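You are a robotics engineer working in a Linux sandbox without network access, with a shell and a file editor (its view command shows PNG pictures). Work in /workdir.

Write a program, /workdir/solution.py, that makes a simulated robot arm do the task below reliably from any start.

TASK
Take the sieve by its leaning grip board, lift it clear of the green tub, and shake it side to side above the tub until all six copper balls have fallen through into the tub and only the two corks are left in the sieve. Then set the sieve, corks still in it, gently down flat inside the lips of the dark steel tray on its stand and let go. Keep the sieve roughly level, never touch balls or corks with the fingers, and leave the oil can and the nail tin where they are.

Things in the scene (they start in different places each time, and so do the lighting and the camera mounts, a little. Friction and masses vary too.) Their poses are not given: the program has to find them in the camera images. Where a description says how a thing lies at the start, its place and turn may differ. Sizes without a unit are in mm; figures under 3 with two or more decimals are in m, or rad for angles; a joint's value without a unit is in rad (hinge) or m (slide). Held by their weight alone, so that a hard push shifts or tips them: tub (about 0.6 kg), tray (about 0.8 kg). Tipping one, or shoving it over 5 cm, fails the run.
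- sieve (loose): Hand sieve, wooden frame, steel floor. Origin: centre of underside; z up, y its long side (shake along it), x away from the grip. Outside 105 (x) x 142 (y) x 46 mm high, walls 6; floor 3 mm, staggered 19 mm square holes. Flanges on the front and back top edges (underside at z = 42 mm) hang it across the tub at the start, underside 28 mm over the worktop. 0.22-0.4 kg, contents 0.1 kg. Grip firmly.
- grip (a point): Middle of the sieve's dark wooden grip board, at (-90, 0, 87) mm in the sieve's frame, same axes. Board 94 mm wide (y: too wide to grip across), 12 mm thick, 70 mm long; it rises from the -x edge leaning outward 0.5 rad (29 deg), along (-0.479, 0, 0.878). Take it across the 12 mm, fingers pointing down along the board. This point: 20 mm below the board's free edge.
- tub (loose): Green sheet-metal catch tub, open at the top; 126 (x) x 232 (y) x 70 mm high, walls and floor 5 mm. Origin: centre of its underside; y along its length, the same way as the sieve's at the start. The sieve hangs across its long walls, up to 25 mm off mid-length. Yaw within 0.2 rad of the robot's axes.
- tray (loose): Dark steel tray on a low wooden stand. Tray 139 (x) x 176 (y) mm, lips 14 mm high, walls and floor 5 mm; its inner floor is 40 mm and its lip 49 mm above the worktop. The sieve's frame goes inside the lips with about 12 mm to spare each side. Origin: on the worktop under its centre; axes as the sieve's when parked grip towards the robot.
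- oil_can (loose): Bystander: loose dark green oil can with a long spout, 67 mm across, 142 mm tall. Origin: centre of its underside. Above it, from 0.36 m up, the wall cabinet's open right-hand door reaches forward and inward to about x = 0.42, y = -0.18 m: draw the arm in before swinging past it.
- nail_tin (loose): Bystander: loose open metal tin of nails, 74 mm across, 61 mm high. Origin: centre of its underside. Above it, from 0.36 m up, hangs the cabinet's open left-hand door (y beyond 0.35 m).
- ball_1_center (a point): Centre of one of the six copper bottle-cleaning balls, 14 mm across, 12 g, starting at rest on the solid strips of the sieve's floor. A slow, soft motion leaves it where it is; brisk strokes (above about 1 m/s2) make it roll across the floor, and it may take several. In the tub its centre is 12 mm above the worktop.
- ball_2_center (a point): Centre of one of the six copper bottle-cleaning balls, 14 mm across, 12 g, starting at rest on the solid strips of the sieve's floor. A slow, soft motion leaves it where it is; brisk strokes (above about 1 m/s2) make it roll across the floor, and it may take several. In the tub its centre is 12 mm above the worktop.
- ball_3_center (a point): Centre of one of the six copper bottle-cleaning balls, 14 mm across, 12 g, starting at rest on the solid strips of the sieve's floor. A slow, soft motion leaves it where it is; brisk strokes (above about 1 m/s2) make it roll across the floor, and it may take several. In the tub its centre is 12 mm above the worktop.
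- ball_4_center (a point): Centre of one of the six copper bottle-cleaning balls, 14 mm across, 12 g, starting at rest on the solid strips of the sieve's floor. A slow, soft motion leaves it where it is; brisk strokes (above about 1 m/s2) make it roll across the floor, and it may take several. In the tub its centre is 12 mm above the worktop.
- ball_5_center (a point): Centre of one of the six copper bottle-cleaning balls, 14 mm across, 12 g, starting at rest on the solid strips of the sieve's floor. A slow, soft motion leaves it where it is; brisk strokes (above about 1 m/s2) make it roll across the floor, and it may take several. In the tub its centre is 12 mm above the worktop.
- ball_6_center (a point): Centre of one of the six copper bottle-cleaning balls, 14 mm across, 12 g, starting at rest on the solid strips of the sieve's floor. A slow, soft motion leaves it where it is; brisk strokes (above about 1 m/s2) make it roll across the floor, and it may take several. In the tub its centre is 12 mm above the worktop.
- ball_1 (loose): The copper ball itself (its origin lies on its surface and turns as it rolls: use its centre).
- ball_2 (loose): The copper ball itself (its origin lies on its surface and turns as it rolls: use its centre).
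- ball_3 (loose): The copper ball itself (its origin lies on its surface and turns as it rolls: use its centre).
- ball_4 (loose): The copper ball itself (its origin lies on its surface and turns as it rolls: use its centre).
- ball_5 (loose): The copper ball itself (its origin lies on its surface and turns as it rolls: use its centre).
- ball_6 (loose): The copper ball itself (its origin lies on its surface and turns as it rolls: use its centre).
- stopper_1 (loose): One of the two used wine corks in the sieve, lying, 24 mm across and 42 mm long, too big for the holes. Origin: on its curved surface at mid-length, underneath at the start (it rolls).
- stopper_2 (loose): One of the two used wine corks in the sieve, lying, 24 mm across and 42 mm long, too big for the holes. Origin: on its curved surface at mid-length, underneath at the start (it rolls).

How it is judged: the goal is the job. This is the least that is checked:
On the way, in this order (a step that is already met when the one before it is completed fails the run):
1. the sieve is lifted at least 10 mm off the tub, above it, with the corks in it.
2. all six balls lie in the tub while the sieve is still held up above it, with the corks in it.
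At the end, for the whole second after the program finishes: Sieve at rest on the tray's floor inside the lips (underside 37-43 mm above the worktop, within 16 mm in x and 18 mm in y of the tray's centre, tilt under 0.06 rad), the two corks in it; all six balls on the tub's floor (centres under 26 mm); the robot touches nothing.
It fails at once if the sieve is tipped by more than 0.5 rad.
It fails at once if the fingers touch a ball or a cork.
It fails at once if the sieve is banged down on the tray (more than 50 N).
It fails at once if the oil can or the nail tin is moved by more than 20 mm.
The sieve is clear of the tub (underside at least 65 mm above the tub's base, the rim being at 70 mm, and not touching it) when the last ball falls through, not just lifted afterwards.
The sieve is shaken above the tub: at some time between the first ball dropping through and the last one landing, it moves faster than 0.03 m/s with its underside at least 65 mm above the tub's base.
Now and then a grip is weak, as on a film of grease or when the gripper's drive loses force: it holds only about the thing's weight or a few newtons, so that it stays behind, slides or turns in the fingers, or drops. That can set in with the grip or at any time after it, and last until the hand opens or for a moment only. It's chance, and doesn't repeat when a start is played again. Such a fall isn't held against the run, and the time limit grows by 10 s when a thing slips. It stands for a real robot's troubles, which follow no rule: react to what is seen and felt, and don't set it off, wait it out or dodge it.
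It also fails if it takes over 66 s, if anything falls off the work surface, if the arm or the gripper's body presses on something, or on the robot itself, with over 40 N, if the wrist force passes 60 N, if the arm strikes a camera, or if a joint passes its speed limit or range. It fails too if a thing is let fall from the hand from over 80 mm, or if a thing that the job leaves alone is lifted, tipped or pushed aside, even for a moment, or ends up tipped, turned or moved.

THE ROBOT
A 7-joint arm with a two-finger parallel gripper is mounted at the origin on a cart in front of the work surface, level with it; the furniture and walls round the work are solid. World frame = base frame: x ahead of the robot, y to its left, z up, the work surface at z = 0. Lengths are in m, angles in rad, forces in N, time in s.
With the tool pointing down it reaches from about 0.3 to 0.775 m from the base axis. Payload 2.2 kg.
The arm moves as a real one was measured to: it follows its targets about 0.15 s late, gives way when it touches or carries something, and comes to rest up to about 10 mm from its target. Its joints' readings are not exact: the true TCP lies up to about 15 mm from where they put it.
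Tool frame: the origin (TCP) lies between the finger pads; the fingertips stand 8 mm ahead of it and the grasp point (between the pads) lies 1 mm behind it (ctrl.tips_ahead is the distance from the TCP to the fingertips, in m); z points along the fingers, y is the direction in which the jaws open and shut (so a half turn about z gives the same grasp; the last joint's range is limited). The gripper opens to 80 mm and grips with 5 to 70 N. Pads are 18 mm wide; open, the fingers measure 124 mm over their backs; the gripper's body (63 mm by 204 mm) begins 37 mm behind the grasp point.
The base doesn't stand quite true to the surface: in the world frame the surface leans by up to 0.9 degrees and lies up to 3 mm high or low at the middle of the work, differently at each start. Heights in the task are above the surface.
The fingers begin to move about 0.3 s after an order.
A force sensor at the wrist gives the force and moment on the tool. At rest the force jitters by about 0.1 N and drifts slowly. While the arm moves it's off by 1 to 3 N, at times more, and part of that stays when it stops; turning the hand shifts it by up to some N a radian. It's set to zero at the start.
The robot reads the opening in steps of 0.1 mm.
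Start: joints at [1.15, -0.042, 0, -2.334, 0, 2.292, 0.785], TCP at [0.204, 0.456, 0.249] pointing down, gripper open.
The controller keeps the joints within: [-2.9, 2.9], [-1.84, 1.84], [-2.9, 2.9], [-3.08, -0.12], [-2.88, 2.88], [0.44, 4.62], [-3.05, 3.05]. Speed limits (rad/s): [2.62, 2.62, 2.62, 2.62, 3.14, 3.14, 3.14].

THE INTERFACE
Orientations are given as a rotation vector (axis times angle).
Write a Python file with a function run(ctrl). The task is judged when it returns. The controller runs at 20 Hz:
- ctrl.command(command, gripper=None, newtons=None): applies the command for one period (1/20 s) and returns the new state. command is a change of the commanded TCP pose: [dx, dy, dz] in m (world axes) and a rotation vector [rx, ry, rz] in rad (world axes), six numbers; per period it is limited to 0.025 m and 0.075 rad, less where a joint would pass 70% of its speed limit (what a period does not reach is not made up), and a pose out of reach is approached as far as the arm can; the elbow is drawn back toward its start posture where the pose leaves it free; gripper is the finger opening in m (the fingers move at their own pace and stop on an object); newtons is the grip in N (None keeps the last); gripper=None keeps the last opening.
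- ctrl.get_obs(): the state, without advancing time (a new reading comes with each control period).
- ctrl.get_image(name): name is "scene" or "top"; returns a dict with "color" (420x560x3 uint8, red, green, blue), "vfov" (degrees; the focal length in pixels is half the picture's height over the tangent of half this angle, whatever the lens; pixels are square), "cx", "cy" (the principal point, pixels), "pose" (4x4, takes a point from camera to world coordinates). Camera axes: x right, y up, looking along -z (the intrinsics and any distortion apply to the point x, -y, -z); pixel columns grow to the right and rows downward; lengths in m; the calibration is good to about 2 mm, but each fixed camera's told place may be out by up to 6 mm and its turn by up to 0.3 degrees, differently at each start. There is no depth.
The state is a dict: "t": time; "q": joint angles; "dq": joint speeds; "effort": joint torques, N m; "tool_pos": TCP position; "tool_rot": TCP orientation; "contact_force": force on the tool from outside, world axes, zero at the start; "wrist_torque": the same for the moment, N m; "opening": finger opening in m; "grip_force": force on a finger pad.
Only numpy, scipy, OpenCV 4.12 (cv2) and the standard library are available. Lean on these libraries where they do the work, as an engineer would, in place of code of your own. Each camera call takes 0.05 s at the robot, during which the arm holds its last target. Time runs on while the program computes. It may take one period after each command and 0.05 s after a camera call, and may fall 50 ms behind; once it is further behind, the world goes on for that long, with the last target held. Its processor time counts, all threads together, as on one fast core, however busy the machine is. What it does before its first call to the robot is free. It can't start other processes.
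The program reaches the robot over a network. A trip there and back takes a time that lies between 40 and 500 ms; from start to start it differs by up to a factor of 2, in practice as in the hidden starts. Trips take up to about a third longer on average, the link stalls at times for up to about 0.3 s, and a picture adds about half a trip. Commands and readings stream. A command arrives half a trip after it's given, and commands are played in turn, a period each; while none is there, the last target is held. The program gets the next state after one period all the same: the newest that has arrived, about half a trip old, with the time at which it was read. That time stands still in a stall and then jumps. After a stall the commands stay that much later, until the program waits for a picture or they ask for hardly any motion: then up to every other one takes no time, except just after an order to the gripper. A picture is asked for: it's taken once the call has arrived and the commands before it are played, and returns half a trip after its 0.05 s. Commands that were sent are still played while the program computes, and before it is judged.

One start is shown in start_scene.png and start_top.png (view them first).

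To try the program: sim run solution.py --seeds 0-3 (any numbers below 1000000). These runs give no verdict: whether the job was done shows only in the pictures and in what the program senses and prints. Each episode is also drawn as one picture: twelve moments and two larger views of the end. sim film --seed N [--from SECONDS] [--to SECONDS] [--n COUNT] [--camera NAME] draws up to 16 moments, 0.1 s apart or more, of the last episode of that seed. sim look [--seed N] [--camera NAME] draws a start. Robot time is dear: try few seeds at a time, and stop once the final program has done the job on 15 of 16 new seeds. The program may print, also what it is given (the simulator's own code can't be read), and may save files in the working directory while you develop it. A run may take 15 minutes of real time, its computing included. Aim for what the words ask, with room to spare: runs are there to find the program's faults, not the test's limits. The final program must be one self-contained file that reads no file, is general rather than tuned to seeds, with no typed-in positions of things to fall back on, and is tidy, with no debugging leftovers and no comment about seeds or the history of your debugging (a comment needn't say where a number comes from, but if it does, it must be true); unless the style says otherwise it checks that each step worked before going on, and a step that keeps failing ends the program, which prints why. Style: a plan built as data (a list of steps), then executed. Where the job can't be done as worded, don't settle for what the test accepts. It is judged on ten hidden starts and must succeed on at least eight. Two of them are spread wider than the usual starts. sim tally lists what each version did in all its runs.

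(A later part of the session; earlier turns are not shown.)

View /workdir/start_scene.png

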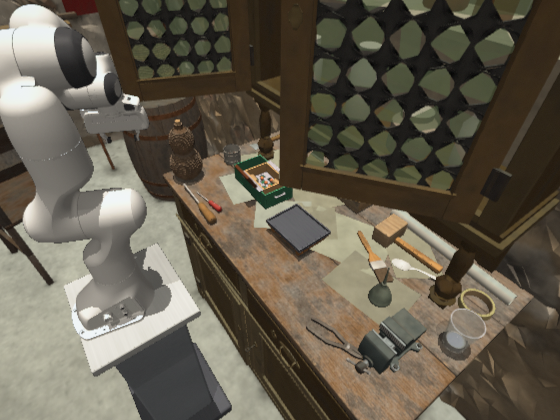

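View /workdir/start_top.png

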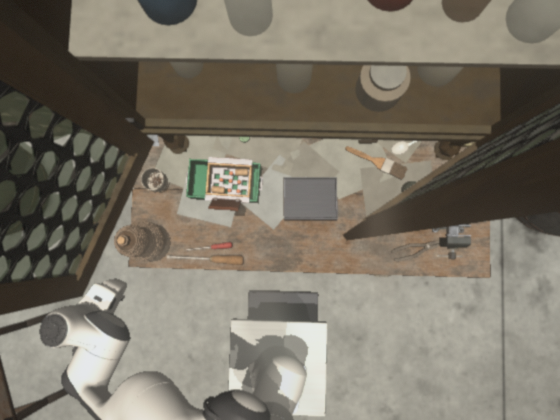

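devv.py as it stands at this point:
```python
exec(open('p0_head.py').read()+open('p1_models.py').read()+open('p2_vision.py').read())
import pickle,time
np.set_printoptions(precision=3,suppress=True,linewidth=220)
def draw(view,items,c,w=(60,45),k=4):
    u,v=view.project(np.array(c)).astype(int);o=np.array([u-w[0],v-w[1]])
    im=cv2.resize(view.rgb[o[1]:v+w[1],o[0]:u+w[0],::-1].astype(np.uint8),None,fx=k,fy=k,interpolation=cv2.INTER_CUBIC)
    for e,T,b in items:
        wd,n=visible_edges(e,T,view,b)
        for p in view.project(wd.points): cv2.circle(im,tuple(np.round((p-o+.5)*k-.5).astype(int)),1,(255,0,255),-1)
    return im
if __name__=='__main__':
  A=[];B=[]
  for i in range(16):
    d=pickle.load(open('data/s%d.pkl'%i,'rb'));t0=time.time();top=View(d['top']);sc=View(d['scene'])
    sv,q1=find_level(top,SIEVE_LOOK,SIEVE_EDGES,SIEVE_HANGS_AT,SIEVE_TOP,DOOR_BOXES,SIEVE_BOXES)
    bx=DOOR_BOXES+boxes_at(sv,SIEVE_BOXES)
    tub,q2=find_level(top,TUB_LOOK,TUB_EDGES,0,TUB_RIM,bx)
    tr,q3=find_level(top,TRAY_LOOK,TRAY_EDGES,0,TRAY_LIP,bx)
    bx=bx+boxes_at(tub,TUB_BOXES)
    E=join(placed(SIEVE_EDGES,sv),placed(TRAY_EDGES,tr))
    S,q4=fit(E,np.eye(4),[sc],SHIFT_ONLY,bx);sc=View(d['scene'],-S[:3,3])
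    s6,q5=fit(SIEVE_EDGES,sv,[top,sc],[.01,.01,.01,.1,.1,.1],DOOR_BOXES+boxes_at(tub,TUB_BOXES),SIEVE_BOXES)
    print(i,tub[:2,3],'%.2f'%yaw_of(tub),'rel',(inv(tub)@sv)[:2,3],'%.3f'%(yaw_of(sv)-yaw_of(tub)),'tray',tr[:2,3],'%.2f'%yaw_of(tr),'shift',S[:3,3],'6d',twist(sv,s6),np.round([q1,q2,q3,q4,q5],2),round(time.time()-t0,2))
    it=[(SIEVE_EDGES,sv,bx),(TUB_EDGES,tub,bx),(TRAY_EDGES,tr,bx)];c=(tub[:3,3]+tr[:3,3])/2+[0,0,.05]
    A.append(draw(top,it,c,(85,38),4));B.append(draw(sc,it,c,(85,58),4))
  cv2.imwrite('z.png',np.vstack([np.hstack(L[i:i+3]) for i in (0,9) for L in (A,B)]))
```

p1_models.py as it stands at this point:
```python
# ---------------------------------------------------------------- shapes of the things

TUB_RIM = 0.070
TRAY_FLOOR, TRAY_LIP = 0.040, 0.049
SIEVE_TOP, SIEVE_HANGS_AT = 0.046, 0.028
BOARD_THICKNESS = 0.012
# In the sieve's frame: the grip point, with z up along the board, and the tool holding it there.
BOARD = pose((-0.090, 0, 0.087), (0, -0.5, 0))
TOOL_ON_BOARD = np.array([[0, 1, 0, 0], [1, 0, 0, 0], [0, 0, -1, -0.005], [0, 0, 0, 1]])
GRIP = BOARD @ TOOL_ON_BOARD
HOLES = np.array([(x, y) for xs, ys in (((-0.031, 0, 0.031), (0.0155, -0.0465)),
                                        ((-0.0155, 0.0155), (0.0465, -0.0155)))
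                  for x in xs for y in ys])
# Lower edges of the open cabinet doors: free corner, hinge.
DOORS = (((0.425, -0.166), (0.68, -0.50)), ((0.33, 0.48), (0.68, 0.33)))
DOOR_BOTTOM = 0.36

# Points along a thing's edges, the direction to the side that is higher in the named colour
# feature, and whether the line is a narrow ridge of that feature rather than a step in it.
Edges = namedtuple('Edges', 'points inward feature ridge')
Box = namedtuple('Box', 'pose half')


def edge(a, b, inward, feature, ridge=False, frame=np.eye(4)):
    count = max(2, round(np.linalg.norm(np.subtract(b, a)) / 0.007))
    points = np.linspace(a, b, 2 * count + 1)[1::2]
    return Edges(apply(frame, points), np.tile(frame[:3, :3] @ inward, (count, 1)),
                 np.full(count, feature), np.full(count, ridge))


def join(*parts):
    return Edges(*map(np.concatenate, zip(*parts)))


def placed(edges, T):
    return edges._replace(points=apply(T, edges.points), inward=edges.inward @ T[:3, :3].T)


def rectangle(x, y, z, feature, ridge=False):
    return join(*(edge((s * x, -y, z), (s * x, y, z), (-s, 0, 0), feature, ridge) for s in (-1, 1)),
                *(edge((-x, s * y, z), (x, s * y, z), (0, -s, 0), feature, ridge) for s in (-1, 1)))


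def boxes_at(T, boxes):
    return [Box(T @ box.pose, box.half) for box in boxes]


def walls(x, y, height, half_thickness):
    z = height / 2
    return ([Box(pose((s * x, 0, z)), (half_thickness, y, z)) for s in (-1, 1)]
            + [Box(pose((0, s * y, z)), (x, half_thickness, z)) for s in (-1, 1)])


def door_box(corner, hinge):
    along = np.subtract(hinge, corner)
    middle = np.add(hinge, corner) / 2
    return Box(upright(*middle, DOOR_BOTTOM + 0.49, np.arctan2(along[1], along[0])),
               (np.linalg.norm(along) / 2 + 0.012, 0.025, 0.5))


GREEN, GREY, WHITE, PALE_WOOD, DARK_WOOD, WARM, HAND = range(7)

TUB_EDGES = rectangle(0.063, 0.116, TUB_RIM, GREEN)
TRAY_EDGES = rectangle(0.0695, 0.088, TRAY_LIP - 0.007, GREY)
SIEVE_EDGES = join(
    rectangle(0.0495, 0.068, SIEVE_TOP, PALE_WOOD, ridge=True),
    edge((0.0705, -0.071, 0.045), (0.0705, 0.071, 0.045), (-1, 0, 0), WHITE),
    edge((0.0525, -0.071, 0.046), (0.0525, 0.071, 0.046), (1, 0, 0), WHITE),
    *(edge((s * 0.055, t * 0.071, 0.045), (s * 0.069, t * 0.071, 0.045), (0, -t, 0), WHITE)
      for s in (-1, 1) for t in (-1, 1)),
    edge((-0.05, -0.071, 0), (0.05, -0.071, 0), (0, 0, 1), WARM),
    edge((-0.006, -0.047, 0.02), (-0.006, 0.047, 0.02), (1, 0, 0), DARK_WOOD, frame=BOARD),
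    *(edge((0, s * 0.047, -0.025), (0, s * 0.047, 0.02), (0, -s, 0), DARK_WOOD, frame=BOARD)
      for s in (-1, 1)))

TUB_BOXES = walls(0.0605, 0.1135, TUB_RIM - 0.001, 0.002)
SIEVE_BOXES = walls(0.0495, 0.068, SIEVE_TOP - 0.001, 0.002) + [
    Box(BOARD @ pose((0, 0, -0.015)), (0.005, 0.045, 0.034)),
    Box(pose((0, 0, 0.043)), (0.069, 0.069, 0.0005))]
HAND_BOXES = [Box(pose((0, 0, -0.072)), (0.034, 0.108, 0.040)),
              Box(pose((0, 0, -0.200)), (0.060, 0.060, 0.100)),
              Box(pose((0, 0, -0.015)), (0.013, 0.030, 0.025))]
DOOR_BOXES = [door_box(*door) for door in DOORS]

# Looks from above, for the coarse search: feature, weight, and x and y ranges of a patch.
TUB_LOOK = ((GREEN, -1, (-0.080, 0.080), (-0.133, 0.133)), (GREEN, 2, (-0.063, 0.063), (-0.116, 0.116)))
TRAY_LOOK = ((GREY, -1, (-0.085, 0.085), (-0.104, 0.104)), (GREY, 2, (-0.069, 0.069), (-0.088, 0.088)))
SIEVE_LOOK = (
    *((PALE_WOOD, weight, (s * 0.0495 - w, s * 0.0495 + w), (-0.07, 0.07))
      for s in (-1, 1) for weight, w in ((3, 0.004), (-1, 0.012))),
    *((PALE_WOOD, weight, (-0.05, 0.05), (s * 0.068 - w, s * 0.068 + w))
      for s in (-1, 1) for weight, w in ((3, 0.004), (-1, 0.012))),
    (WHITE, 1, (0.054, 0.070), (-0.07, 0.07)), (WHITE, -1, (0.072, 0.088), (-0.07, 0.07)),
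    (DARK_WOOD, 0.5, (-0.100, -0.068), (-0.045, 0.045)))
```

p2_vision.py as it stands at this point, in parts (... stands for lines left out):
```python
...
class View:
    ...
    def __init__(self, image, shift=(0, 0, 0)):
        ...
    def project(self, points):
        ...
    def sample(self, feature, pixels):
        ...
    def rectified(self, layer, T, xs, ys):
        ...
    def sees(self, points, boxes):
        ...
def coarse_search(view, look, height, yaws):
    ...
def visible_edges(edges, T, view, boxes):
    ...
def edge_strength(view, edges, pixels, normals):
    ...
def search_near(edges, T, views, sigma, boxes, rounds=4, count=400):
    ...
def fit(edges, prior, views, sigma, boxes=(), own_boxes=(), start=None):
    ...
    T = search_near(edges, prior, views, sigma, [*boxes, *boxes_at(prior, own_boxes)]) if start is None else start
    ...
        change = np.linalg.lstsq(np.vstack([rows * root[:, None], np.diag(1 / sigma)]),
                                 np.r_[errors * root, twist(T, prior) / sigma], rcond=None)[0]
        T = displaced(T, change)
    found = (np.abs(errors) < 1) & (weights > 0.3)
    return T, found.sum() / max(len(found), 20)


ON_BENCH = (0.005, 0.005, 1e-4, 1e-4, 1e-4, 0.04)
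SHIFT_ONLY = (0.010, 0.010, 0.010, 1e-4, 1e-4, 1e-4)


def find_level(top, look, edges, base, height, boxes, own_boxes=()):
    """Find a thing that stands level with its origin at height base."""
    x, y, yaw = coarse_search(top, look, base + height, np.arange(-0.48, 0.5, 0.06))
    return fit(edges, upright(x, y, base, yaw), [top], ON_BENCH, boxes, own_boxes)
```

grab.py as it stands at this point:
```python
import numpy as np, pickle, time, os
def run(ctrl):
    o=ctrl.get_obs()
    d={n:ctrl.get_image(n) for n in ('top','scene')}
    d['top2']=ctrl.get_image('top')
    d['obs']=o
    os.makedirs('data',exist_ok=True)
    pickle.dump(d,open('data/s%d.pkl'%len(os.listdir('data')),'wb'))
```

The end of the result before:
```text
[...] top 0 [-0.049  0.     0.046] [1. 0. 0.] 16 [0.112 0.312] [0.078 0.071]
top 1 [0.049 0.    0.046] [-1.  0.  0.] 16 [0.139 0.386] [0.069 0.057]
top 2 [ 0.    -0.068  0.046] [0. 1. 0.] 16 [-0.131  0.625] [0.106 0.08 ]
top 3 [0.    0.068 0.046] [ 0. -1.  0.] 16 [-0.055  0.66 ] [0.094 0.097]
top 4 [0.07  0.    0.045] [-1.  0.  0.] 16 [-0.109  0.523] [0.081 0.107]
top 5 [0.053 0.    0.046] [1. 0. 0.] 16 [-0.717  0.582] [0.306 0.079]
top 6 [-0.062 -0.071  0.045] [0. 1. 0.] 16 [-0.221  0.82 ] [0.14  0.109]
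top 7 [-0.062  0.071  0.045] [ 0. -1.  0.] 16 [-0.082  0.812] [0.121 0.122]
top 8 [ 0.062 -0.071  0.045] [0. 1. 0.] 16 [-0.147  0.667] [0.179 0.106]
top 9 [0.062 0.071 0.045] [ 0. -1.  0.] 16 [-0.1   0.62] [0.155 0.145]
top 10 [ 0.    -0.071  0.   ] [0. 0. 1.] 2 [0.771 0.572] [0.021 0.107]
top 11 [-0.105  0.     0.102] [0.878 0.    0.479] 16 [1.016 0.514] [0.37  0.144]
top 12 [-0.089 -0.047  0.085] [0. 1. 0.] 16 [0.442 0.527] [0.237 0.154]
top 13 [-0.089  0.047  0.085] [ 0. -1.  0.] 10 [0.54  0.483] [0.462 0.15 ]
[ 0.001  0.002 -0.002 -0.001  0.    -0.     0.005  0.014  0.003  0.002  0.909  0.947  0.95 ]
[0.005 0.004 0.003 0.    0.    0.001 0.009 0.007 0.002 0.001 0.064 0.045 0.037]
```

```bash
cd /workdir; python3 - <<'E'
s=open('p1_models.py').read()
s=s.replace("edge((0.0525, -0.071, 0.046), (0.0525, 0.071, 0.046)","edge((0.051, -0.071, 0.046), (0.051, 0.071, 0.046)")
s=s.replace("edge((-0.006, -0.047, 0.02), (-0.006, 0.047, 0.02)","edge((-0.004, -0.046, 0.019), (-0.004, 0.046, 0.019)")
s=s.replace("edge((0, s * 0.047, -0.025), (0, s * 0.047, 0.02)","edge((0, s * 0.046, -0.025), (0, s * 0.046, 0.019)")
s=s.replace('''def rectangle(x, y, z, feature, ridge=False):
    return join(*(edge((s * x, -y, z), (s * x, y, z), (-s, 0, 0), feature, ridge) for s in (-1, 1)),
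                *(edge((-x, s * y, z), (x, s * y, z), (0, -s, 0), feature, ridge) for s in (-1, 1)))
''','''def outline(x, y, bottom, top, feature, eye=(0, 0, 1), ridge=False):
    """The outline of a box as seen from eye: the sides that face the eye end at their bottom."""
    sides = []
    for s in (-1, 1):
        z = bottom if s * eye[0] > x else top
        sides.append(edge((s * x, -y, z), (s * x, y, z), (-s, 0, 0), feature, ridge))
        z = bottom if s * eye[1] > y else top
        sides.append(edge((-x, s * y, z), (x, s * y, z), (0, -s, 0), feature, ridge))
    return join(*sides)
''')
s=s.replace('''TUB_EDGES = rectangle(0.063, 0.116, TUB_RIM, GREEN)
TRAY_EDGES = rectangle(0.0695, 0.088, TRAY_LIP - 0.007, GREY)
''','''TUB_OUTLINE = (0.063, 0.116, 0, TUB_RIM, GREEN)
TRAY_OUTLINE = (0.0695, 0.088, TRAY_LIP - 0.014, TRAY_LIP, GREY)
''').replace("rectangle(0.0495, 0.068, SIEVE_TOP,","outline(0.0495, 0.068, SIEVE_TOP, SIEVE_TOP,")
open('p1_models.py','w').write(s)
s=open('p2_vision.py').read()
s=s[:s.index("def find_level")]+'''def find_box(top, look, shape, boxes, near=None):
    """Find the tub or the tray in the overhead view, near a given pose or anywhere."""
    if near is None:
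        x, y, yaw = coarse_search(top, look, shape[3], YAWS)
        near = upright(x, y, 0, yaw)
    return fit(outline(*shape, eye=apply(inv(near), top.eye)), near, [top], ON_BENCH, boxes)


'''
s=s.replace("ON_BENCH = ","YAWS = np.arange(-0.48, 0.5, 0.06)\nON_BENCH = ")
open('p2_vision.py','w').write(s)
E
cat > p3_arm.py <<'E'
# ---------------------------------------------------------------- arm

PERIOD = 0.05
LINKS = ((0, 0.333, 0), (0, 0, -1), (0, 0.316, 1), (0.0825, 0, 1), (-0.0825, 0.384, -1), (0, 0, 1), (0.088, 0, 1))
LINK_POSES = [pose((a, 0, 0), (turn * np.pi / 2, 0, 0)) @ pose((0, 0, d)) for a, d, turn in LINKS]
FLANGE_TO_TOOL = upright(0, 0, 0.2104, -np.pi / 4)
JOINT_LOW = np.array([-2.9, -1.84, -2.9, -3.08, -2.88, 0.44, -3.05])
JOINT_HIGH = np.array([2.9, 1.84, 2.9, -0.12, 2.88, 4.62, 3.05])
JOINT_PACE = 0.42 * np.array([2.62] * 4 + [3.14] * 3)
# How fast, per second, the controller draws each joint to its start value where the pose leaves it free.
POSTURE_PULL = np.array([0, 0, 0.6, 0, 0.6, 0, 0.08])
# Balls that cover the forearm and wrist: link, centre in that link's frame, radius.
ARM_BALLS = ((4, (0, 0, 0), 0.060), (4, (0, 0.075, 0), 0.058), (4, (0, 0.06, -0.10), 0.055),
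             (4, (0, 0, -0.22), 0.060), (6, (0, 0, -0.045), 0.052), (6, (0, 0, 0.02), 0.052),
             (6, (0, 0, 0.08), 0.050))


def kinematics(q):
    """Link poses, tool poses and Jacobians for a batch of joint vectors."""
    turns = np.tile(np.eye(4), (*q.shape, 1, 1))
    turns[..., 0, 0] = turns[..., 1, 1] = np.cos(q)
    turns[..., 1, 0], turns[..., 0, 1] = np.sin(q), -np.sin(q)
    links, T = np.empty_like(turns), np.eye(4)
    for i, link in enumerate(LINK_POSES):
        T = links[:, i] = T @ link @ turns[:, i]
    tool = T @ FLANGE_TO_TOOL
    axes = links[..., :3, 2]
    jacobian = np.concatenate([np.cross(axes, tool[:, None, :3, 3] - links[..., :3, 3]), axes], 2)
    return links, tool, jacobian.transpose(0, 2, 1)


def door_clearance(links):
    centres = np.stack([links[:, i, :3, :3] @ centre + links[:, i, :3, 3] for i, centre, _ in ARM_BALLS], 1)
    gaps = [np.linalg.norm(np.clip(np.abs(apply(inv(door.pose), centres)) - door.half, 0, None), axis=2)
            for door in DOOR_BOXES]
    return (np.min(gaps, 0) - [radius for *_, radius in ARM_BALLS]).min(1)


def predict(q, rest, goals, speed, steps, dwell=0.0):
    """What the controller makes of straight moves from a batch of joint vectors to a batch of poses.

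    The grip is close to the arm's shoulder and wrist singularities, where a small move of the tool
    can take a large one of the joints. Returns the joints at the end, the time each part of the
    move needs, and a penalty for coming near a joint limit or a cabinet door.
    """
    goals = np.broadcast_to(goals, (len(q), 4, 4))
    times, risk = [], np.zeros(len(q))
    for left in range(steps, 0, -1):
        links, tool, J = kinematics(q)
        turn = Rotation.from_matrix(goals[:, :3, :3] @ tool[:, :3, :3].transpose(0, 2, 1)).as_rotvec()
        change = np.c_[goals[:, :3, 3] - tool[:, :3, 3], turn] / left
        solver = np.linalg.solve(J @ J.transpose(0, 2, 1) + 1e-5 * np.eye(6), J).transpose(0, 2, 1)
        dq = np.einsum('bij,bj->bi', solver, change)
        time = np.max([np.abs(dq / JOINT_PACE).max(1), np.linalg.norm(change[:, :3], axis=1) / speed,
                       np.linalg.norm(change[:, 3:], axis=1) / (3 * speed)], 0)
        pull = POSTURE_PULL * (rest - q) * np.minimum(time + dwell / steps, 1)[:, None]
        q = np.clip(q + dq + pull - np.einsum('bij,bj->bi', solver @ J, pull), JOINT_LOW, JOINT_HIGH)
        margin = np.minimum(q - JOINT_LOW, JOINT_HIGH - q).min(1)
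        risk = np.maximum(risk, 6 * np.clip(1 - margin / 0.3, 0, None) ** 2
                          + 8 * np.clip(1 - door_clearance(links) / 0.04, 0, None) ** 2)
        times.append(time)
    return q, np.array(times).T, risk


def best_route(q, rest, legs, count):
    """The index of the best of count routes, given as legs of (goal or goals, speed, dwell).

    Each is tried from three slightly different postures, so as not to choose one on a knife's edge.
    """
    q = np.tile(q, (3 * count, 1)) + np.repeat([-0.03, 0, 0.03], count)[:, None] * (1, 0, -1, 0, 1, 0, -1)
    cost = np.zeros(len(q))
    for goals, speed, dwell in legs:
        steps = 24 if goals.ndim == 3 else 8
        goals = np.tile(goals, (3, 1, 1)) if goals.ndim == 3 and len(goals) > 1 else goals
        q, times, risk = predict(q, rest, goals, speed, steps, dwell)
        cost += times.sum(1) + risk
    return cost.reshape(3, count).max(0).argmin()


E
cat > devp.py <<'E'
from devv import *
exec(open('p3_arm.py').read())
Q0=np.array([1.15,-.042,0,-2.334,0,2.292,.785])
cases=[]
for i in range(16):
    d=pickle.load(open('data/s%d.pkl'%i,'rb'));top=View(d['top'])
    tub,_=find_box(top,TUB_LOOK,TUB_OUTLINE,DOOR_BOXES);tr,_=find_box(top,TRAY_LOOK,TRAY_OUTLINE,DOOR_BOXES);cases.append((tub,tr))
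rng=np.random.default_rng(1)
for i in range(14):
    A=upright(rng.uniform(.47,.63),rng.uniform(.08,.3),0,rng.uniform(-.2,.2));B=upright(rng.uniform(.47,.63),max(-.17,A[1,3]-rng.uniform(.23,.35)),0,rng.uniform(-.2,.2));cases.append((A,B) if i%2 else (B,A))
N=40
for tub,tr in cases:
    t0=time.time();rng=np.random.default_rng(0)
    g=raised(tub,.028)@GRIP;up=raised(g,.06);g2=raised(tr,.04)@GRIP
    v1=np.array([upright(x,y,z,a)@pose(rotvec=(0,-t,0))@TOOL_ON_BOARD for x,y,z,a,t in rng.uniform([.3,.0,.23,-.6,0],[.45,.25,.27,.6,.7],(N,5))])
    mid=displaced(up,twist(up,raised(g2,.05))/2)
    v2=np.array([displaced(mid,np.array([x,0,0,0,0,a])) for x,a in rng.uniform([-.04,-.3],[.05,.3],(N,2))])
    legs=[(v1,.3,0),((g@pose((0,0,-.06)))[None],.3,0),(g,.08,3),(up,.06,8),(v2,.15,0),(raised(g2,.05)[None],.15,0),(g2,.04,3)]
    k=best_route(Q0,Q0,legs,N);t1=time.time()-t0;q=Q0[None];T=[];R=[];Q=[];C=[]
    for G,sp,dw in legs:
        q,t,r=predict(q,Q0,G[k] if G.ndim==3 and len(G)>1 else G,sp,60,dw);T.append(t.sum());R.append(r[0]);Q.append(q[0]);C.append(door_clearance(kinematics(q)[0])[0])
    np.set_printoptions(precision=2)
    print(tub[:2,3],'%.2f'%yaw_of(tub),tr[:2,3],'%.2f'%yaw_of(tr),np.round(T,1),np.round(R,1),'%.3f'%min(C),Q[3],Q[6],round(t1,2))
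E
OMP_NUM_THREADS=1 python3 devp.py
```

```text
[0.58 0.18] -0.19 [ 0.52 -0.09] 0.09 [1.2 0.9 0.8 1.  1.3 1.7 1.3] [0.  0.  0.  0.  0.  0.3 0.4] 0.032 [ 0.65  0.14 -0.32 -2.45 -1.05  2.9   0.74] [-1.    0.21  0.57 -2.8  -0.5   3.44 -0.83] 0.08
[0.59 0.01] 0.17 [0.55 0.25] -0.03 [1.3 1.7 0.8 1.  1.  1.  1.2] [0.2 0.4 0.  0.  0.  0.  0. ] 0.068 [ 2.13 -0.15 -2.14 -2.67  0.2   3.25 -1.21] [ 1.48  0.43 -0.88 -2.56  0.05  3.22 -0.1 ] 0.08
[0.61 0.19] -0.16 [ 0.51 -0.14] -0.18 [1.3 0.6 0.8 1.  1.1 1.2 1.3] [0.1 0.  0.  0.  0.  0.  0.2] 0.040 [ 1.13  0.28 -0.78 -2.41 -0.58  3.02  0.34] [-0.11  0.16 -0.33 -2.84 -0.46  3.51 -0.55] 0.08
[ 0.61 -0.09] 0.04 [0.59 0.16] -0.13 [1.  2.  0.8 1.  0.9 1.7 1.2] [ 0.1  3.7  5.1 10.5 10.7  0.   0. ] -0.006 [-0.45  0.15  0.39 -2.51  0.98  3.15 -1.87] [ 1.21  0.4  -0.8  -2.55  0.06  3.25 -0.2 ] 0.08
[0.56 0.27] -0.17 [ 0.52 -0.1 ] -0.13 [0.9 0.6 0.8 1.  1.3 1.3 2. ] [0.  0.  0.  0.  0.  0.  8.4] 0.017 [ 0.93  0.19 -0.41 -2.39 -0.91  2.83  0.77] [-1.45  0.32  0.99 -2.54 -2.15  3.06  0.94] 0.08
[0.52 0.03] -0.09 [0.56 0.29] -0.19 [1.4 0.5 0.8 1.  0.9 0.9 1.3] [0. 0. 0. 0. 0. 0. 0.] 0.049 [-0.21 -0.05  0.09 -2.69 -1.6   3.16  0.79] [ 0.77  0.32 -0.21 -2.31 -1.08  2.82  1.  ] 0.08
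[0.56 0.08] -0.05 [ 0.55 -0.16] -0.07 [1.2 0.6 0.8 1.  0.9 0.8 1.2] [ 0.   0.   0.   0.   0.8 14.5 15.3] -0.015 [ 0.02  0.04 -0.01 -2.59 -1.37  3.11  0.63] [-0.35  0.28 -0.24 -2.57 -1.13  3.47 -0.11] 0.08
[ 0.6  -0.02] -0.11 [0.53 0.28] 0.13 [1.7 1.4 0.8 1.  0.9 1.8 1.2] [0.8 0.2 0.  0.  0.  0.  0. ] 0.093 [ 0.56  0.11 -0.55 -2.67  0.05  3.26 -0.7 ] [ 1.4   0.38 -0.78 -2.58  0.06  3.28 -0.25] 0.08
[0.55 0.23] 0.12 [ 0.49 -0.05] -0.05 [0.9 0.6 0.8 1.  0.9 1.  1.5] [0.  0.  0.  0.  0.  0.1 0.1] 0.035 [ 0.5   0.1  -0.18 -2.52 -1.2   3.06  0.59] [ 1.24 -0.76 -1.72 -2.74 -2.02  2.64  0.52] 0.08
[ 0.61 -0.11] 0.11 [0.53 0.26] 0.17 [0.9 2.2 0.8 1.  1.7 1.2 1.2] [ 0.  15.1 19.  27.8 28.3  0.   0. ] -0.035 [ 1.91 -0.27 -2.2  -2.56 -0.07  3.17 -1.18] [ 1.3   0.32 -0.71 -2.65  0.11  3.34 -0.4 ] 0.08
[0.5  0.14] -0.14 [ 0.5  -0.12] 0.13 [0.9 0.7 0.8 1.  1.  1.  1.2] [0.  0.3 0.  0.  0.  0.3 0.4] 0.032 [ 0.21 -0.07  0.03 -2.7  -1.34  2.96  0.89] [-0.53  0.21 -0.13 -2.7  -1.23  3.54 -0.29] 0.08
[0.56 0.16] -0.18 [ 0.45 -0.14] -0.14 [0.9 0.5 0.8 1.  1.1 1.3 1.2] [0.  0.  0.  0.  0.  0.  0.1] 0.081 [ 0.48  0.08 -0.19 -2.52 -1.15  2.92  0.78] [ 0.92 -0.8  -1.72 -2.81 -2.04  2.68  0.34] 0.08
[ 0.55 -0.03] -0.13 [0.55 0.3 ] -0.16 [1.7 1.5 0.7 1.2 1.1 1.2 1.3] [0.8 1.  0.5 0.  0.  0.  0. ] 0.049 [ 0.7   0.04 -0.54 -2.73  0.88  3.3  -1.4 ] [ 1.61  0.53 -0.92 -2.42  0.02  3.05  0.17] 0.08
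[ 0.59 -0.07] -0.10 [0.61 0.19] -0.20 [1.2 0.9 0.7 1.  1.6 0.9 1.2] [0. 0. 0. 0. 0. 0. 0.] 0.037 [-0.32  0.1   0.14 -2.66 -0.21  3.26 -0.65] [ 1.25  0.47 -0.82 -2.44 -0.1   3.15  0.07] 0.08
[0.58 0.01] -0.17 [0.59 0.28] -0.09 [0.9 0.9 0.8 1.  0.9 0.9 1.3] [0. 0. 0. 0. 0. 0. 0.] 0.048 [-0.03  0.08 -0.08 -2.56 -1.29  3.12  0.55] [ 0.82  0.37 -0.34 -2.28 -1.01  2.96  0.8 ] 0.08
[0.6  0.18] -0.17 [ 0.51 -0.11] -0.06 [0.9 0.5 0.8 1.  1.1 1.2 1.3] [0.  0.  0.  0.  0.  0.1 0.1] 0.035 [ 0.85  0.19 -0.53 -2.43 -0.92  2.95  0.62] [-0.3   0.16 -0.12 -2.82 -0.53  3.51 -0.58] 0.08
[0.62 0.02] -0.03 [0.55 0.29] -0.14 [1.3 0.5 0.7 1.  0.9 1.  1.2] [0. 0. 0. 0. 0. 0. 0.] 0.058 [ 0.35  0.16 -0.32 -2.58 -0.11  3.23 -0.59] [ 1.55  0.5  -0.9  -2.43 -0.11  3.07  0.24] 0.08
[0.6  0.17] 0.02 [ 0.47 -0.15] 0.02 [1.4 0.4 0.8 1.  1.1 1.2 1.2] [0.  0.  0.  0.  0.  0.2 0. ] 0.049 [ 0.91  0.2  -0.67 -2.5  -0.71  3.14  0.18] [-0.42  0.18 -0.3  -2.79 -1.07  3.57 -0.39] 0.08
[0.54 0.01] -0.04 [0.52 0.25] -0.08 [0.9 0.9 0.9 1.  0.8 0.8 1.3] [0.  0.1 0.  0.  0.  0.  0. ] 0.038 [-0.44  0.02  0.24 -2.63 -1.53  3.22  0.59] [ 0.53  0.22 -0.05 -2.45 -1.4   2.89  1.11] 0.08
[0.5  0.14] 0.10 [ 0.51 -0.15] 0.19 [0.9 0.7 0.8 1.  1.  1.2 1.2] [0.  0.  0.  0.  0.  5.  4.8] 0.009 [ 0.02 -0.05  0.08 -2.69 -1.56  3.15  0.78] [-0.36  0.34 -0.37 -2.47 -1.6   3.64  0.02] 0.08
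[ 0.51 -0.01] 0.19 [0.62 0.24] 0.02 [1.4 1.6 0.7 1.  1.  0.9 1.3] [0. 0. 0. 0. 0. 0. 0.] 0.058 [ 1.2  -0.65 -1.6  -2.72 -1.66  2.82  0.08] [ 2.33 -1.   -1.86 -2.23 -1.83  2.22  0.77] 0.08
[0.55 0.11] 0.05 [ 0.59 -0.17] 0.17 [0.9 0.9 0.8 1.  1.8 1.  1.3] [ 0.   0.1  0.   0.   0.  33.3 33.3] -0.042 [-0.01  0.05  0.04 -2.6  -1.39  3.15  0.58] [-1.29  0.46  0.8  -2.5  -0.36  3.2  -1.2 ] 0.08
[ 0.48 -0.11] 0.14 [0.48 0.2 ] -0.02 [1.6 0.7 0.7 1.  1.1 1.6 1.3] [0.  0.4 0.  0.  0.  1.2 0.4] 0.050 [-0.63  0.07 -0.05 -2.61 -1.85  3.52  0.33] [-1.3  -0.38  1.82 -2.83 -0.36  3.36  0.22] 0.08
[0.56 0.14] 0.14 [ 0.55 -0.15] 0.10 [0.9 0.9 0.8 1.  1.1 1.4 1.2] [ 0.   0.   0.   0.   0.  21.2 21.5] -0.026 [ 0.1   0.09 -0.03 -2.57 -1.26  3.18  0.42] [-0.24  0.37 -0.42 -2.4  -1.56  3.61  0.16] 0.08
[0.6  0.01] 0.12 [0.49 0.26] 0.07 [1.1 1.9 0.8 1.  1.6 1.  1.2] [0.4 0.  0.  0.  0.  0.  0. ] 0.077 [-0.    0.11  0.16 -2.55  1.12  3.18 -1.88] [ 1.67  0.36 -0.96 -2.71  0.2   3.31 -0.26] 0.08
[0.5 0.1] 0.14 [ 0.61 -0.17] -0.01 [0.9 0.9 1.1 1.  0.9 1.4 1.2] [ 0.   0.2  0.3  0.   0.  37.1 39.4] -0.049 [-0.33 -0.04  0.29 -2.66 -1.81  3.24  0.87] [-0.93  0.37  0.51 -2.5  -0.32  3.29 -0.94] 0.08
[ 0.59 -0.17] -0.09 [0.51 0.08] 0.06 [1.2 2.8 0.8 1.  1.3 1.3 1.3] [ 0.  14.2 17.2 29.2 29.8  1.1  0.5] -0.037 [ 1.94 -0.19 -2.28 -2.61  0.08  3.22 -1.16] [ 0.25  0.14  0.05 -2.87  0.33  3.51 -0.89] 0.08
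[0.5  0.22] 0.12 [ 0.62 -0.03] -0.01 [0.9 0.7 0.8 1.  0.8 1.  1.3] [0. 0. 0. 0. 0. 0. 0.] 0.052 [ 0.34  0.01 -0.02 -2.62 -1.36  3.04  0.76] [-0.09  0.3  -0.02 -2.55 -0.25  3.36 -0.63] 0.08
[ 0.47 -0.14] 0.17 [0.61 0.17] 0.04 [1.5 1.5 0.7 1.  1.9 1.5 1.3] [0.3 1.1 0.  0.  0.7 0.4 0. ] 0.047 [-0.5   0.11 -0.26 -2.55 -1.91  3.59  0.31] [-2.26 -0.37  2.56 -2.49 -0.26  3.29 -0.17] 0.08
[0.6  0.27] 0.06 [ 0.51 -0.05] -0.12 [0.9 0.6 0.8 1.  1.  1.4 1.3] [0.  0.  0.  0.  0.  0.5 1. ] 0.086 [ 1.21  0.32 -0.73 -2.4  -0.3   3.08 -0.01] [ 0.59  0.16 -0.74 -2.9  -0.28  3.53 -0.5 ] 0.08
```

```bash
cd /workdir; python3 - <<'E'
s=open('p1_models.py').read()
s=s.replace('''def door_box(corner, hinge):''','''def door_box(corner, hinge, margin=0.0):''').replace('''DOOR_BOTTOM + 0.49,''','DOOR_BOTTOM + 0.5,').replace("(np.linalg.norm(along) / 2 + 0.012, 0.025, 0.5))","np.array([np.linalg.norm(along) / 2, 0.010, 0.5]) + margin)")
s=s.replace("DOOR_BOXES = [door_box(*door) for door in DOORS]","DOOR_BOXES = [door_box(*door) for door in DOORS]\nDOOR_SHADES = [door_box(*door, margin=0.012) for door in DOORS]")
s=s.replace("(0.425, -0.166), (0.68, -0.50)","(0.425, -0.168), (0.675, -0.51)")
s=s.replace('''# In the sieve's frame: the grip point, with z up along the board, and the tool holding it there.
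''','''# The grip point in the sieve's frame, with z up along the board.
''').replace('''TOOL_ON_BOARD = np.array([[0, 1, 0, 0], [1, 0, 0, 0], [0, 0, -1, -0.005], [0, 0, 0, 1]])
GRIP = BOARD @ TOOL_ON_BOARD
''','''TOOL_DOWN = pose(rotvec=np.array([1, 1, 0]) * np.pi / np.sqrt(2))
''')
open('p1_models.py','w').write(s)
s=open('p3_arm.py').read()
s=s[:s.index('def best_route')].replace("door_clearance(links) / 0.04","door_clearance(links) / 0.05")+'''def best_route(q, rest, legs, extra_cost=0.0):
    """The index of the best of some routes, given as legs of (one goal per route, speed, dwell, steps).

    Each is tried from three slightly different postures, so as not to choose one on a knife's edge.
    """
    count = len(legs[0][0])
    q = q + np.repeat([-0.03, 0, 0.03], count)[:, None] * (1, 0, -1, 0, 1, 0, -1)
    cost = np.zeros(len(q))
    for goals, speed, dwell, steps in legs:
        q, times, risk = predict(q, rest, np.tile(goals, (3, 1, 1)), speed, steps, dwell)
        cost += times.sum(1) + risk
    return (cost.reshape(3, count).max(0) + extra_cost).argmin()


class Failed(Exception):
    """A step did not work. resume names the step to go on from, if not the step's usual one."""

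    def __init__(self, reason, resume=None):
        super().__init__(reason)
        self.resume = resume


class Arm:
    """Smooth, paced moves of the tool, in the frame of the robot's own readings."""

    def __init__(self, ctrl):
        self.ctrl = ctrl
        self.obs = ctrl.get_obs()
        self.history = [self.obs]
        self.rest = np.array(self.obs['q'])
        self.aim, self.aim_q = self.tool, self.rest
        self.watch = None

    @property
    def tool(self):
        return pose(self.obs['tool_pos'], self.obs['tool_rot'])

    def recent(self, key, count=4):
        return np.mean([obs[key] for obs in self.history[-count:]], axis=0)

    def send(self, change=np.zeros(6), gripper=None, newtons=None):
        """One control period. Returns whether a new reading came."""
        self.obs = self.ctrl.command(change, gripper, newtons)
        self.aim = displaced(self.aim, change)
        fresh = self.obs['t'] > self.history[-1]['t']
        if fresh:
            self.history.append(self.obs)
            if self.watch:
                self.watch()
        return fresh

    def wait(self, done, least, most):
        for tick in range(round(most / PERIOD)):
            if self.send() and tick * PERIOD >= least and done():
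                return True
        return False

    def settle(self):
        """Wait for the tool to stop, and count further moves from where it really is."""
        def still():
            before = self.history[-3]
            return np.linalg.norm(self.obs['tool_pos'] - before['tool_pos']) < 0.0004

        self.wait(still, 0.3, 1.5)
        self.aim, self.aim_q = self.tool, np.array(self.obs['q'])

    def move(self, goal, speed, ramp=0.4, until=None):
        """A straight move, slowed wherever the joints need it. Returns True if until() stopped it."""
        change = twist(self.aim, goal)
        steps = int(np.clip(np.linalg.norm(change * (1, 1, 1, 0.3, 0.3, 0.3)) / 0.005, 4, 60))
        q, times, _ = predict(self.aim_q[None], self.rest, goal, speed, steps)
        self.aim_q = q[0]
        clock = np.r_[0, np.cumsum(gaussian_filter1d(maximum_filter1d(times[0], 5), 1.5))] + 1e-6
        pace = np.convolve(np.ones(int(clock[-1] / PERIOD) + 1), np.ones(round(ramp / PERIOD)))
        shares = np.interp(np.cumsum(pace) / pace.sum() * clock[-1], clock, np.linspace(0, 1, steps + 1))
        for share in np.diff(shares, prepend=0):
            if self.send(share * change) and until and until():
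                return True
        return False

    def set_fingers(self, opening, newtons):
        """Order the fingers and wait until they have moved and stopped."""
        before = self.obs['opening']

        def stopped():
            last = [obs['opening'] for obs in self.history[-4:]]
            return np.ptp(last) < 0.0004 and min(abs(last[-1] - before) - 0.002, 0.002) > 0

        if abs(before - opening) > 0.003:
            self.send(gripper=opening, newtons=newtons)
            self.wait(stopped, 0.3, 3.0)


'''
s=s.replace("min(abs(last[-1] - before) - 0.002, 0.002) > 0","abs(last[-1] - before) > 0.002")
open('p3_arm.py','w').write(s)
E
cat > p4_job.py <<'E'
# ---------------------------------------------------------------- the job

FAST, CARRY, GENTLE, TOUCH = 0.25, 0.14, 0.06, 0.014
WORK_HEIGHT = TUB_RIM + 0.022
STAND_OFF = pose((0, 0, -0.06))
GRIP_FORCE = 70
IN_HAND = (0.006, 0.006, 0.006, 0.05, 0.05, 0.05)


def grip_pose(lean):
    """The tool on the board, in the sieve's frame, with the wrist leaning to the left in the board's plane."""
    return BOARD @ pose((0, 0, -0.004), (-lean, 0, 0)) @ TOOL_DOWN


class Job:
    def __init__(self, ctrl):
        self.ctrl = ctrl
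        self.arm = Arm(ctrl)
        self.scene_shift = np.zeros(3)
        self.hand_offset = np.zeros(3)
        self.sifted = False

    def look(self):
        self.top = View(self.ctrl.get_image('top'))
        self.side = View(self.ctrl.get_image('scene'), self.scene_shift)
        self.arm.send()

    @property
    def hand(self):
        return pose(self.hand_offset) @ self.arm.tool

    def shades(self):
        return DOOR_SHADES + boxes_at(self.hand, HAND_BOXES) + boxes_at(self.tub, TUB_BOXES)

    def see_held(self):
        self.look()
        self.sieve, match = fit(SIEVE_EDGES, self.arm.tool @ self.in_hand, [self.top, self.side], IN_HAND, self.shades(), SIEVE_BOXES)
        print('  held', self.arm.obs['t'], match, twist(self.arm.tool @ self.in_hand, self.sieve), inv(self.hand @ inv(self.grip)) @ self.sieve[:, 3], self.arm.recent('contact_force'), self.arm.recent('wrist_torque'))
        self.in_hand = inv(self.arm.tool) @ self.sieve

    def bring(self, goal, speed):
        self.arm.move(goal @ inv(self.in_hand), speed, 0.5)
        self.arm.settle()
        self.see_held()
        print('  err', twist(goal, self.sieve))


def run(ctrl):
    np.set_printoptions(precision=3, suppress=True, linewidth=200)
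    job = Job(ctrl); arm = job.arm; self = job
    job.look(); top = job.top
    x, y, yaw = coarse_search(top, SIEVE_LOOK, SIEVE_HANGS_AT + SIEVE_TOP, YAWS)
    job.sieve, _ = fit(SIEVE_EDGES, upright(x, y, SIEVE_HANGS_AT, yaw), [top], ON_BENCH, DOOR_SHADES, SIEVE_BOXES)
    bx = DOOR_SHADES + boxes_at(job.sieve, SIEVE_BOXES)
    job.tub, _ = find_box(top, TUB_LOOK, TUB_OUTLINE, bx)
    job.tray, _ = find_box(top, TRAY_LOOK, TRAY_OUTLINE, bx)
    S, _ = fit(placed(SIEVE_EDGES, job.sieve), np.eye(4), [job.side], SHIFT_ONLY, bx + boxes_at(job.tub, TUB_BOXES))
    job.scene_shift = -S[:3, 3]
    print(inv(job.tub) @ job.sieve[:, 3], S[:3, 3])
    rng = np.random.default_rng(0); N = 80
    leans = rng.uniform(-0.15, 0.35, N)
    grips = np.array([grip_pose(l) for l in leans])
    v1 = np.array([upright(x, y, z, a) @ pose(rotvec=(0, -t, 0)) @ TOOL_DOWN for x, y, z, a, t in rng.uniform([.3, .0, .23, -.6, 0], [.45, .25, .27, .6, .7], (N, 5))])
    up, over = raised(job.tub, WORK_HEIGHT), raised(job.tray, WORK_HEIGHT)
    mid = displaced(up, twist(up, over) / 2)
    v2 = np.array([displaced(mid, np.array([x, 0, 0, 0, 0, a])) for x, a in rng.uniform([-.04, -.3], [.04, .3], (N, 2))])
    legs = [(v1, FAST, 0, 20), (job.sieve @ grips @ STAND_OFF, FAST, 0, 24), (job.sieve @ grips, GENTLE, 3, 6), (up @ grips, GENTLE, 8, 10),
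            (v2 @ grips, CARRY, 0, 16), (over @ grips, CARRY, 0, 16), (raised(job.tray, TRAY_FLOOR) @ grips, GENTLE, 3, 6)]
    k = best_route(arm.rest, arm.rest, legs, 15 * leans ** 2)
    job.grip = grips[k]; print('lean', leans[k])
    arm.move(v1[k], FAST); arm.move(job.sieve @ job.grip @ STAND_OFF, FAST); arm.settle()
    print('pre', arm.obs['t'], twist(job.sieve @ job.grip @ STAND_OFF, arm.tool), arm.obs['q'])
    job.look()
    arm.move(job.sieve @ job.grip, GENTLE); arm.settle()
    print('at', arm.obs['t'], twist(job.sieve @ job.grip, arm.tool), arm.recent('contact_force'))
    job.look()
    arm.set_fingers(0, GRIP_FORCE)
    print('closed', arm.obs['t'], twist(job.sieve @ job.grip, arm.tool), arm.recent('contact_force'), arm.obs['opening'])
    job.in_hand = inv(arm.aim) @ job.sieve
    arm.move(raised(arm.aim, WORK_HEIGHT - SIEVE_HANGS_AT + 0.004), GENTLE); arm.settle(); job.see_held()
    job.bring(up, GENTLE)
    for A, f in ((0.025, 1.5), (0.025, 1.5), (0.025, 1.8)):
        n = round(5 / f / PERIOD); t = np.arange(1, n + 1) * PERIOD
        s = A * np.clip(np.minimum(t, t[-1] - t) * f, 0, 1) * np.sin(2 * np.pi * f * t)
        centre = job.sieve; r = centre[:2, 3]; ey = centre[:3, 1]
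        swing = (r[0] * ey[1] - r[1] * ey[0]) / (r @ r)
        for v in s:
            arm.send(twist(arm.aim, displaced(centre, np.r_[v * ey, 0, 0, v * swing]) @ inv(job.in_hand)))
        arm.settle(); job.see_held(); print('  err', twist(up, job.sieve))
    arm.move(v2[k] @ inv(job.in_hand), CARRY, .5)
    job.bring(over, CARRY)
    job.bring(raised(job.tray, TRAY_FLOOR + 0.022), GENTLE)
    f0 = arm.recent('contact_force')[2]
    print(arm.move(raised(arm.aim, -0.04), TOUCH, 0.2, lambda: arm.obs['contact_force'][2] > f0 + 4))
    arm.settle(); job.see_held(); print('  err', twist(job.tray, job.sieve))
    arm.set_fingers(0.06, 20)
    arm.move(arm.aim @ STAND_OFF, 0.1); arm.settle(); job.look()
    print(twist(job.tray, fit(SIEVE_EDGES, job.sieve, [job.top, job.side], IN_HAND, job.shades(), SIEVE_BOXES)[0]))
E
cat > rec_tail.py <<'E'

_run = run
def run(ctrl):
    import pickle, os
    log=[];pics=[]
    class W:
        tips_ahead=ctrl.tips_ahead
        def get_obs(s): return ctrl.get_obs()
        def command(s,c,g=None,n=None):
            o=ctrl.command(c,g,n);log.append(dict(o,cmd=np.array(c),g=g));return o
        def get_image(s,n):
            im=ctrl.get_image(n);pics.append(dict(im,name=n,i=len(log),obs=ctrl.get_obs()));return im
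    np.set_printoptions(precision=3, suppress=True, linewidth=200)
    try: _run(W())
    finally: pickle.dump((log,pics),open('rec/last.pkl','wb'))
E
cat > go.sh <<'E'
cat p0_head.py p1_models.py p2_vision.py p3_arm.py p4_job.py > solution.py
cat solution.py ${EXTRA:-/dev/null} rec_tail.py > rec.py; mkdir -p rec
for s in "$@"; do sim run rec.py --seeds $s | grep -v '^1 run'; mv rec/last.pkl rec/r$s.pkl; done
E
bash go.sh 9 6 0
```

```text
seed 9: ran (38.75 s, 0.38 s of it while the program computed)
  peaks (forces smoothed over 0.04 s; joint_speed as a share of its limit): {'wrist_N': 6.13, 'joint_speed': 0.46}
  printed:
    [-0.    -0.     0.028  1.   ] [-0.011  0.     0.003]
    lean 0.19422336528547005
    pre 5.325 [ 0.     0.002 -0.002  0.     0.019 -0.011] [ 0.328  0.153 -0.647 -2.651 -0.528  3.314 -0.58 ]
    at 7.45 [-0.005  0.001  0.001  0.007  0.005  0.002] [-0.183 -0.027 -0.006]
    closed 9.1083 [-0.001  0.001  0.002  0.007 -0.003  0.006] [-1.174  0.452  2.285] 0.011639
      held 11.4 0.9453551912568307 [-0.006  0.    -0.002  0.009  0.026 -0.005] [-0.001 -0.002 -0.003  1.   ] [-0.22  -0.045 -3.788] [ 0.265  1.395 -0.012]
      held 12.7833 0.9491525423728814 [-0.     0.     0.     0.004  0.007  0.001] [-0.001 -0.002 -0.003  1.   ] [-0.114 -0.094 -3.607] [ 0.277  1.395 -0.012]
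      err [ 0.     0.001 -0.     0.002  0.007  0.001]
      held 16.925 0.9550561797752809 [-0.     0.     0.     0.01   0.002 -0.002] [-0.001 -0.001 -0.003  1.   ] [-0.244  0.061 -2.963] [ 0.267  1.24  -0.005]
      err [-0.004  0.001  0.001  0.012  0.017 -0.001]
      held 21.15 0.9548022598870056 [ 0.     0.     0.     0.004 -0.001  0.   ] [-0.001 -0.001 -0.003  1.   ] [ 0.035  0.052 -2.902] [ 0.262  1.253 -0.   ]
      err [-0.004  0.001  0.001  0.015  0.017  0.001]
      held 24.6917 0.9491525423728814 [-0.    -0.     0.    -0.001  0.002 -0.001] [-0.001 -0.001 -0.003  1.   ] [-0.17   0.056 -2.861] [0.284 1.244 0.013]
      err [-0.004  0.001  0.001  0.015  0.019 -0.001]
      held 29.8333 0.9549180327868853 [ 0.003 -0.005  0.005 -0.014 -0.019 -0.003] [ 0.001 -0.006  0.002  1.   ] [-0.353 -0.268 -2.806] [ 0.179  1.321 -0.019]
      err [ 0.003 -0.003  0.009 -0.007 -0.022  0.01 ]
      held 31.65 0.9670781893004116 [ 0.    -0.001  0.    -0.005  0.002  0.   ] [ 0.001 -0.007  0.002  1.   ] [-0.427  0.03  -2.847] [ 0.257  1.246 -0.019]
      err [-0.005 -0.007 -0.001 -0.029  0.02  -0.015]
    True
      held 34.45 0.9739130434782609 [ 0.001 -0.001  0.     0.    -0.005 -0.001] [ 0.002 -0.008  0.003  1.   ] [-1.281 -0.928  3.308] [ 0.293  0.664 -0.068]
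      err [-0.002 -0.004  0.041 -0.01   0.007 -0.018]
    [-0.002 -0.003  0.041 -0.004  0.009 -0.011]
seed 9 drawn, picture: /workdir/pics/film_19_9.png
seed 6: ran (38.16 s, 0.38 s of it while the program computed)
  peaks (forces smoothed over 0.04 s; joint_speed as a share of its limit): {'wrist_N': 5.13, 'joint_speed': 0.65}
  printed:
    [-0.002 -0.022  0.028  1.   ] [0.002 0.006 0.002]
    lean 0.14016619299342534
    pre 4.1833 [-0.003 -0.001 -0.    -0.016  0.01  -0.007] [ 0.207 -0.049 -0.13  -2.683 -1.404  2.914  0.727]
    at 6.4583 [ 0.001 -0.001  0.001 -0.008 -0.009 -0.002] [-0.176  0.14  -0.081]
    closed 8.0083 [ 0.003  0.     0.003  0.003 -0.013 -0.002] [0.032 0.081 1.404] 0.011639
      held 10.2083 0.9620253164556962 [-0.004 -0.003 -0.002 -0.003 -0.002 -0.011] [-0.005 -0.001 -0.004  1.   ] [-0.102 -0.032 -2.581] [ 0.311  1.178 -0.005]
      held 11.7667 0.9803921568627451 [-0.    -0.    -0.    -0.003 -0.003  0.001] [-0.005 -0.002 -0.004  1.   ] [-0.093  0.018 -2.648] [ 0.262  1.173 -0.   ]
      err [-0.003  0.005 -0.001  0.026 -0.001  0.013]
      held 15.9417 1.0 [-0.    -0.001 -0.    -0.007  0.001 -0.003] [-0.006 -0.003 -0.004  1.   ] [-0.238  0.199 -2.509] [0.297 1.125 0.005]
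      err [-0.001  0.001 -0.     0.001  0.003  0.001]
      held 20.0917 0.9934640522875817 [ 0.    -0.     0.    -0.002 -0.001 -0.001] [-0.005 -0.003 -0.004  1.   ] [-0.112  0.292 -2.274] [0.31  1.117 0.013]
      err [-0.002  0.     0.    -0.003  0.002  0.003]
      held 23.75 1.0 [-0.     0.    -0.     0.001  0.002  0.001] [-0.006 -0.003 -0.004  1.   ] [-0.215  0.072 -2.521] [0.303 1.128 0.001]
      err [-0.002  0.     0.    -0.004  0.005  0.005]
      held 27.35 1.0 [ 0.002  0.    -0.     0.011 -0.003  0.001] [-0.004 -0.002 -0.004  1.   ] [-0.065  0.137 -2.383] [0.346 1.104 0.004]
      err [-0.002 -0.002  0.003 -0.003  0.008 -0.01 ]
      held 29.9083 0.9903381642512077 [ 0.002  0.002  0.003  0.008 -0.001 -0.002] [-0.002  0.    -0.001  1.   ] [-0.127  0.262 -2.405] [0.266 1.199 0.005]
      err [ 0.005  0.009  0.009  0.03  -0.025  0.015]
    True
      held 33.825 1.0 [ 0.     0.     0.001 -0.004 -0.005  0.   ] [-0.002  0.    -0.     1.   ] [-1.033  0.802  3.521] [-0.136  0.611  0.009]
      err [ 0.007  0.006  0.042  0.015 -0.032  0.005]
    [ 0.007  0.004  0.04  -0.001  0.    -0.004]
seed 6 drawn, picture: /workdir/pics/film_20_6.png
seed 0: ran (37.42 s, 0.33 s of it while the program computed)
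  peaks (forces smoothed over 0.04 s; joint_speed as a share of its limit): {'wrist_N': 6.56, 'joint_speed': 0.39}
  printed:
    [0.003 0.015 0.028 1.   ] [-0.004  0.     0.006]
    lean -0.0006519335905386947
    pre 3.5 [-0.003 -0.002 -0.001 -0.017  0.013 -0.008] [ 0.57   0.111 -0.161 -2.482 -1.085  2.832  0.836]
    at 5.5583 [-0.    -0.001  0.002 -0.002 -0.005 -0.001] [-0.21   0.105 -0.147]
    closed 7.1083 [ 0.002 -0.001  0.003  0.    -0.008 -0.002] [-0.359 -0.196  2.02 ] 0.011639
      held 9.2917 0.9726775956284153 [-0.003 -0.    -0.002  0.013  0.007 -0.008] [-0.004 -0.    -0.004  1.   ] [-0.141 -0.025 -3.07 ] [0.161 1.211 0.01 ]
      held 10.85 0.9725274725274725 [-0.     0.001 -0.    -0.001  0.003  0.001] [-0.004  0.001 -0.004  1.   ] [-0.229  0.145 -3.027] [0.236 1.193 0.005]
      err [-0.001  0.001 -0.002  0.006  0.012 -0.008]
      held 14.85 1.0 [ 0.     0.    -0.    -0.    -0.002 -0.001] [-0.004  0.001 -0.004  1.   ] [-0.171  0.11  -2.883] [0.272 1.159 0.013]
      err [-0.006 -0.005  0.    -0.011  0.014 -0.01 ]
      held 18.9 0.994535519125683 [-0.     0.    -0.    -0.     0.002  0.   ] [-0.004  0.001 -0.004  1.   ] [-0.142  0.187 -2.701] [0.273 1.153 0.019]
      err [-0.006 -0.005  0.    -0.012  0.016 -0.009]
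      held 22.55 0.9836065573770492 [-0.     0.    -0.    -0.     0.001 -0.001] [-0.004  0.001 -0.004  1.   ] [-0.16   0.254 -2.763] [0.276 1.164 0.012]
      err [-0.006 -0.005  0.    -0.014  0.017 -0.011]
      held 27.3167 0.9220183486238532 [ 0.003  0.001  0.003  0.019 -0.001  0.005] [-0.001  0.002 -0.002  1.   ] [-0.447  0.323 -2.965] [-0.068  1.243  0.026]
      err [ 0.003  0.002  0.005  0.01  -0.004 -0.015]
      held 29.3333 0.9626168224299065 [-0.002 -0.    -0.     0.005  0.013  0.   ] [-0.003  0.002 -0.002  1.   ] [-0.282  0.152 -2.778] [-0.098  1.196  0.012]
      err [-0.003  0.001 -0.002  0.006  0.028  0.02 ]
    True
      held 32.6583 0.95260663507109 [-0.001  0.    -0.001  0.007 -0.004  0.002] [-0.004  0.002 -0.003  1.   ] [-1.931  0.186  5.815] [0.236 0.477 0.054]
      err [-0.001  0.002  0.038  0.018  0.008  0.021]
    [-0.     0.002  0.037  0.015  0.003  0.024]
seed 0 drawn, picture: /workdir/pics/film_21_0.png
```

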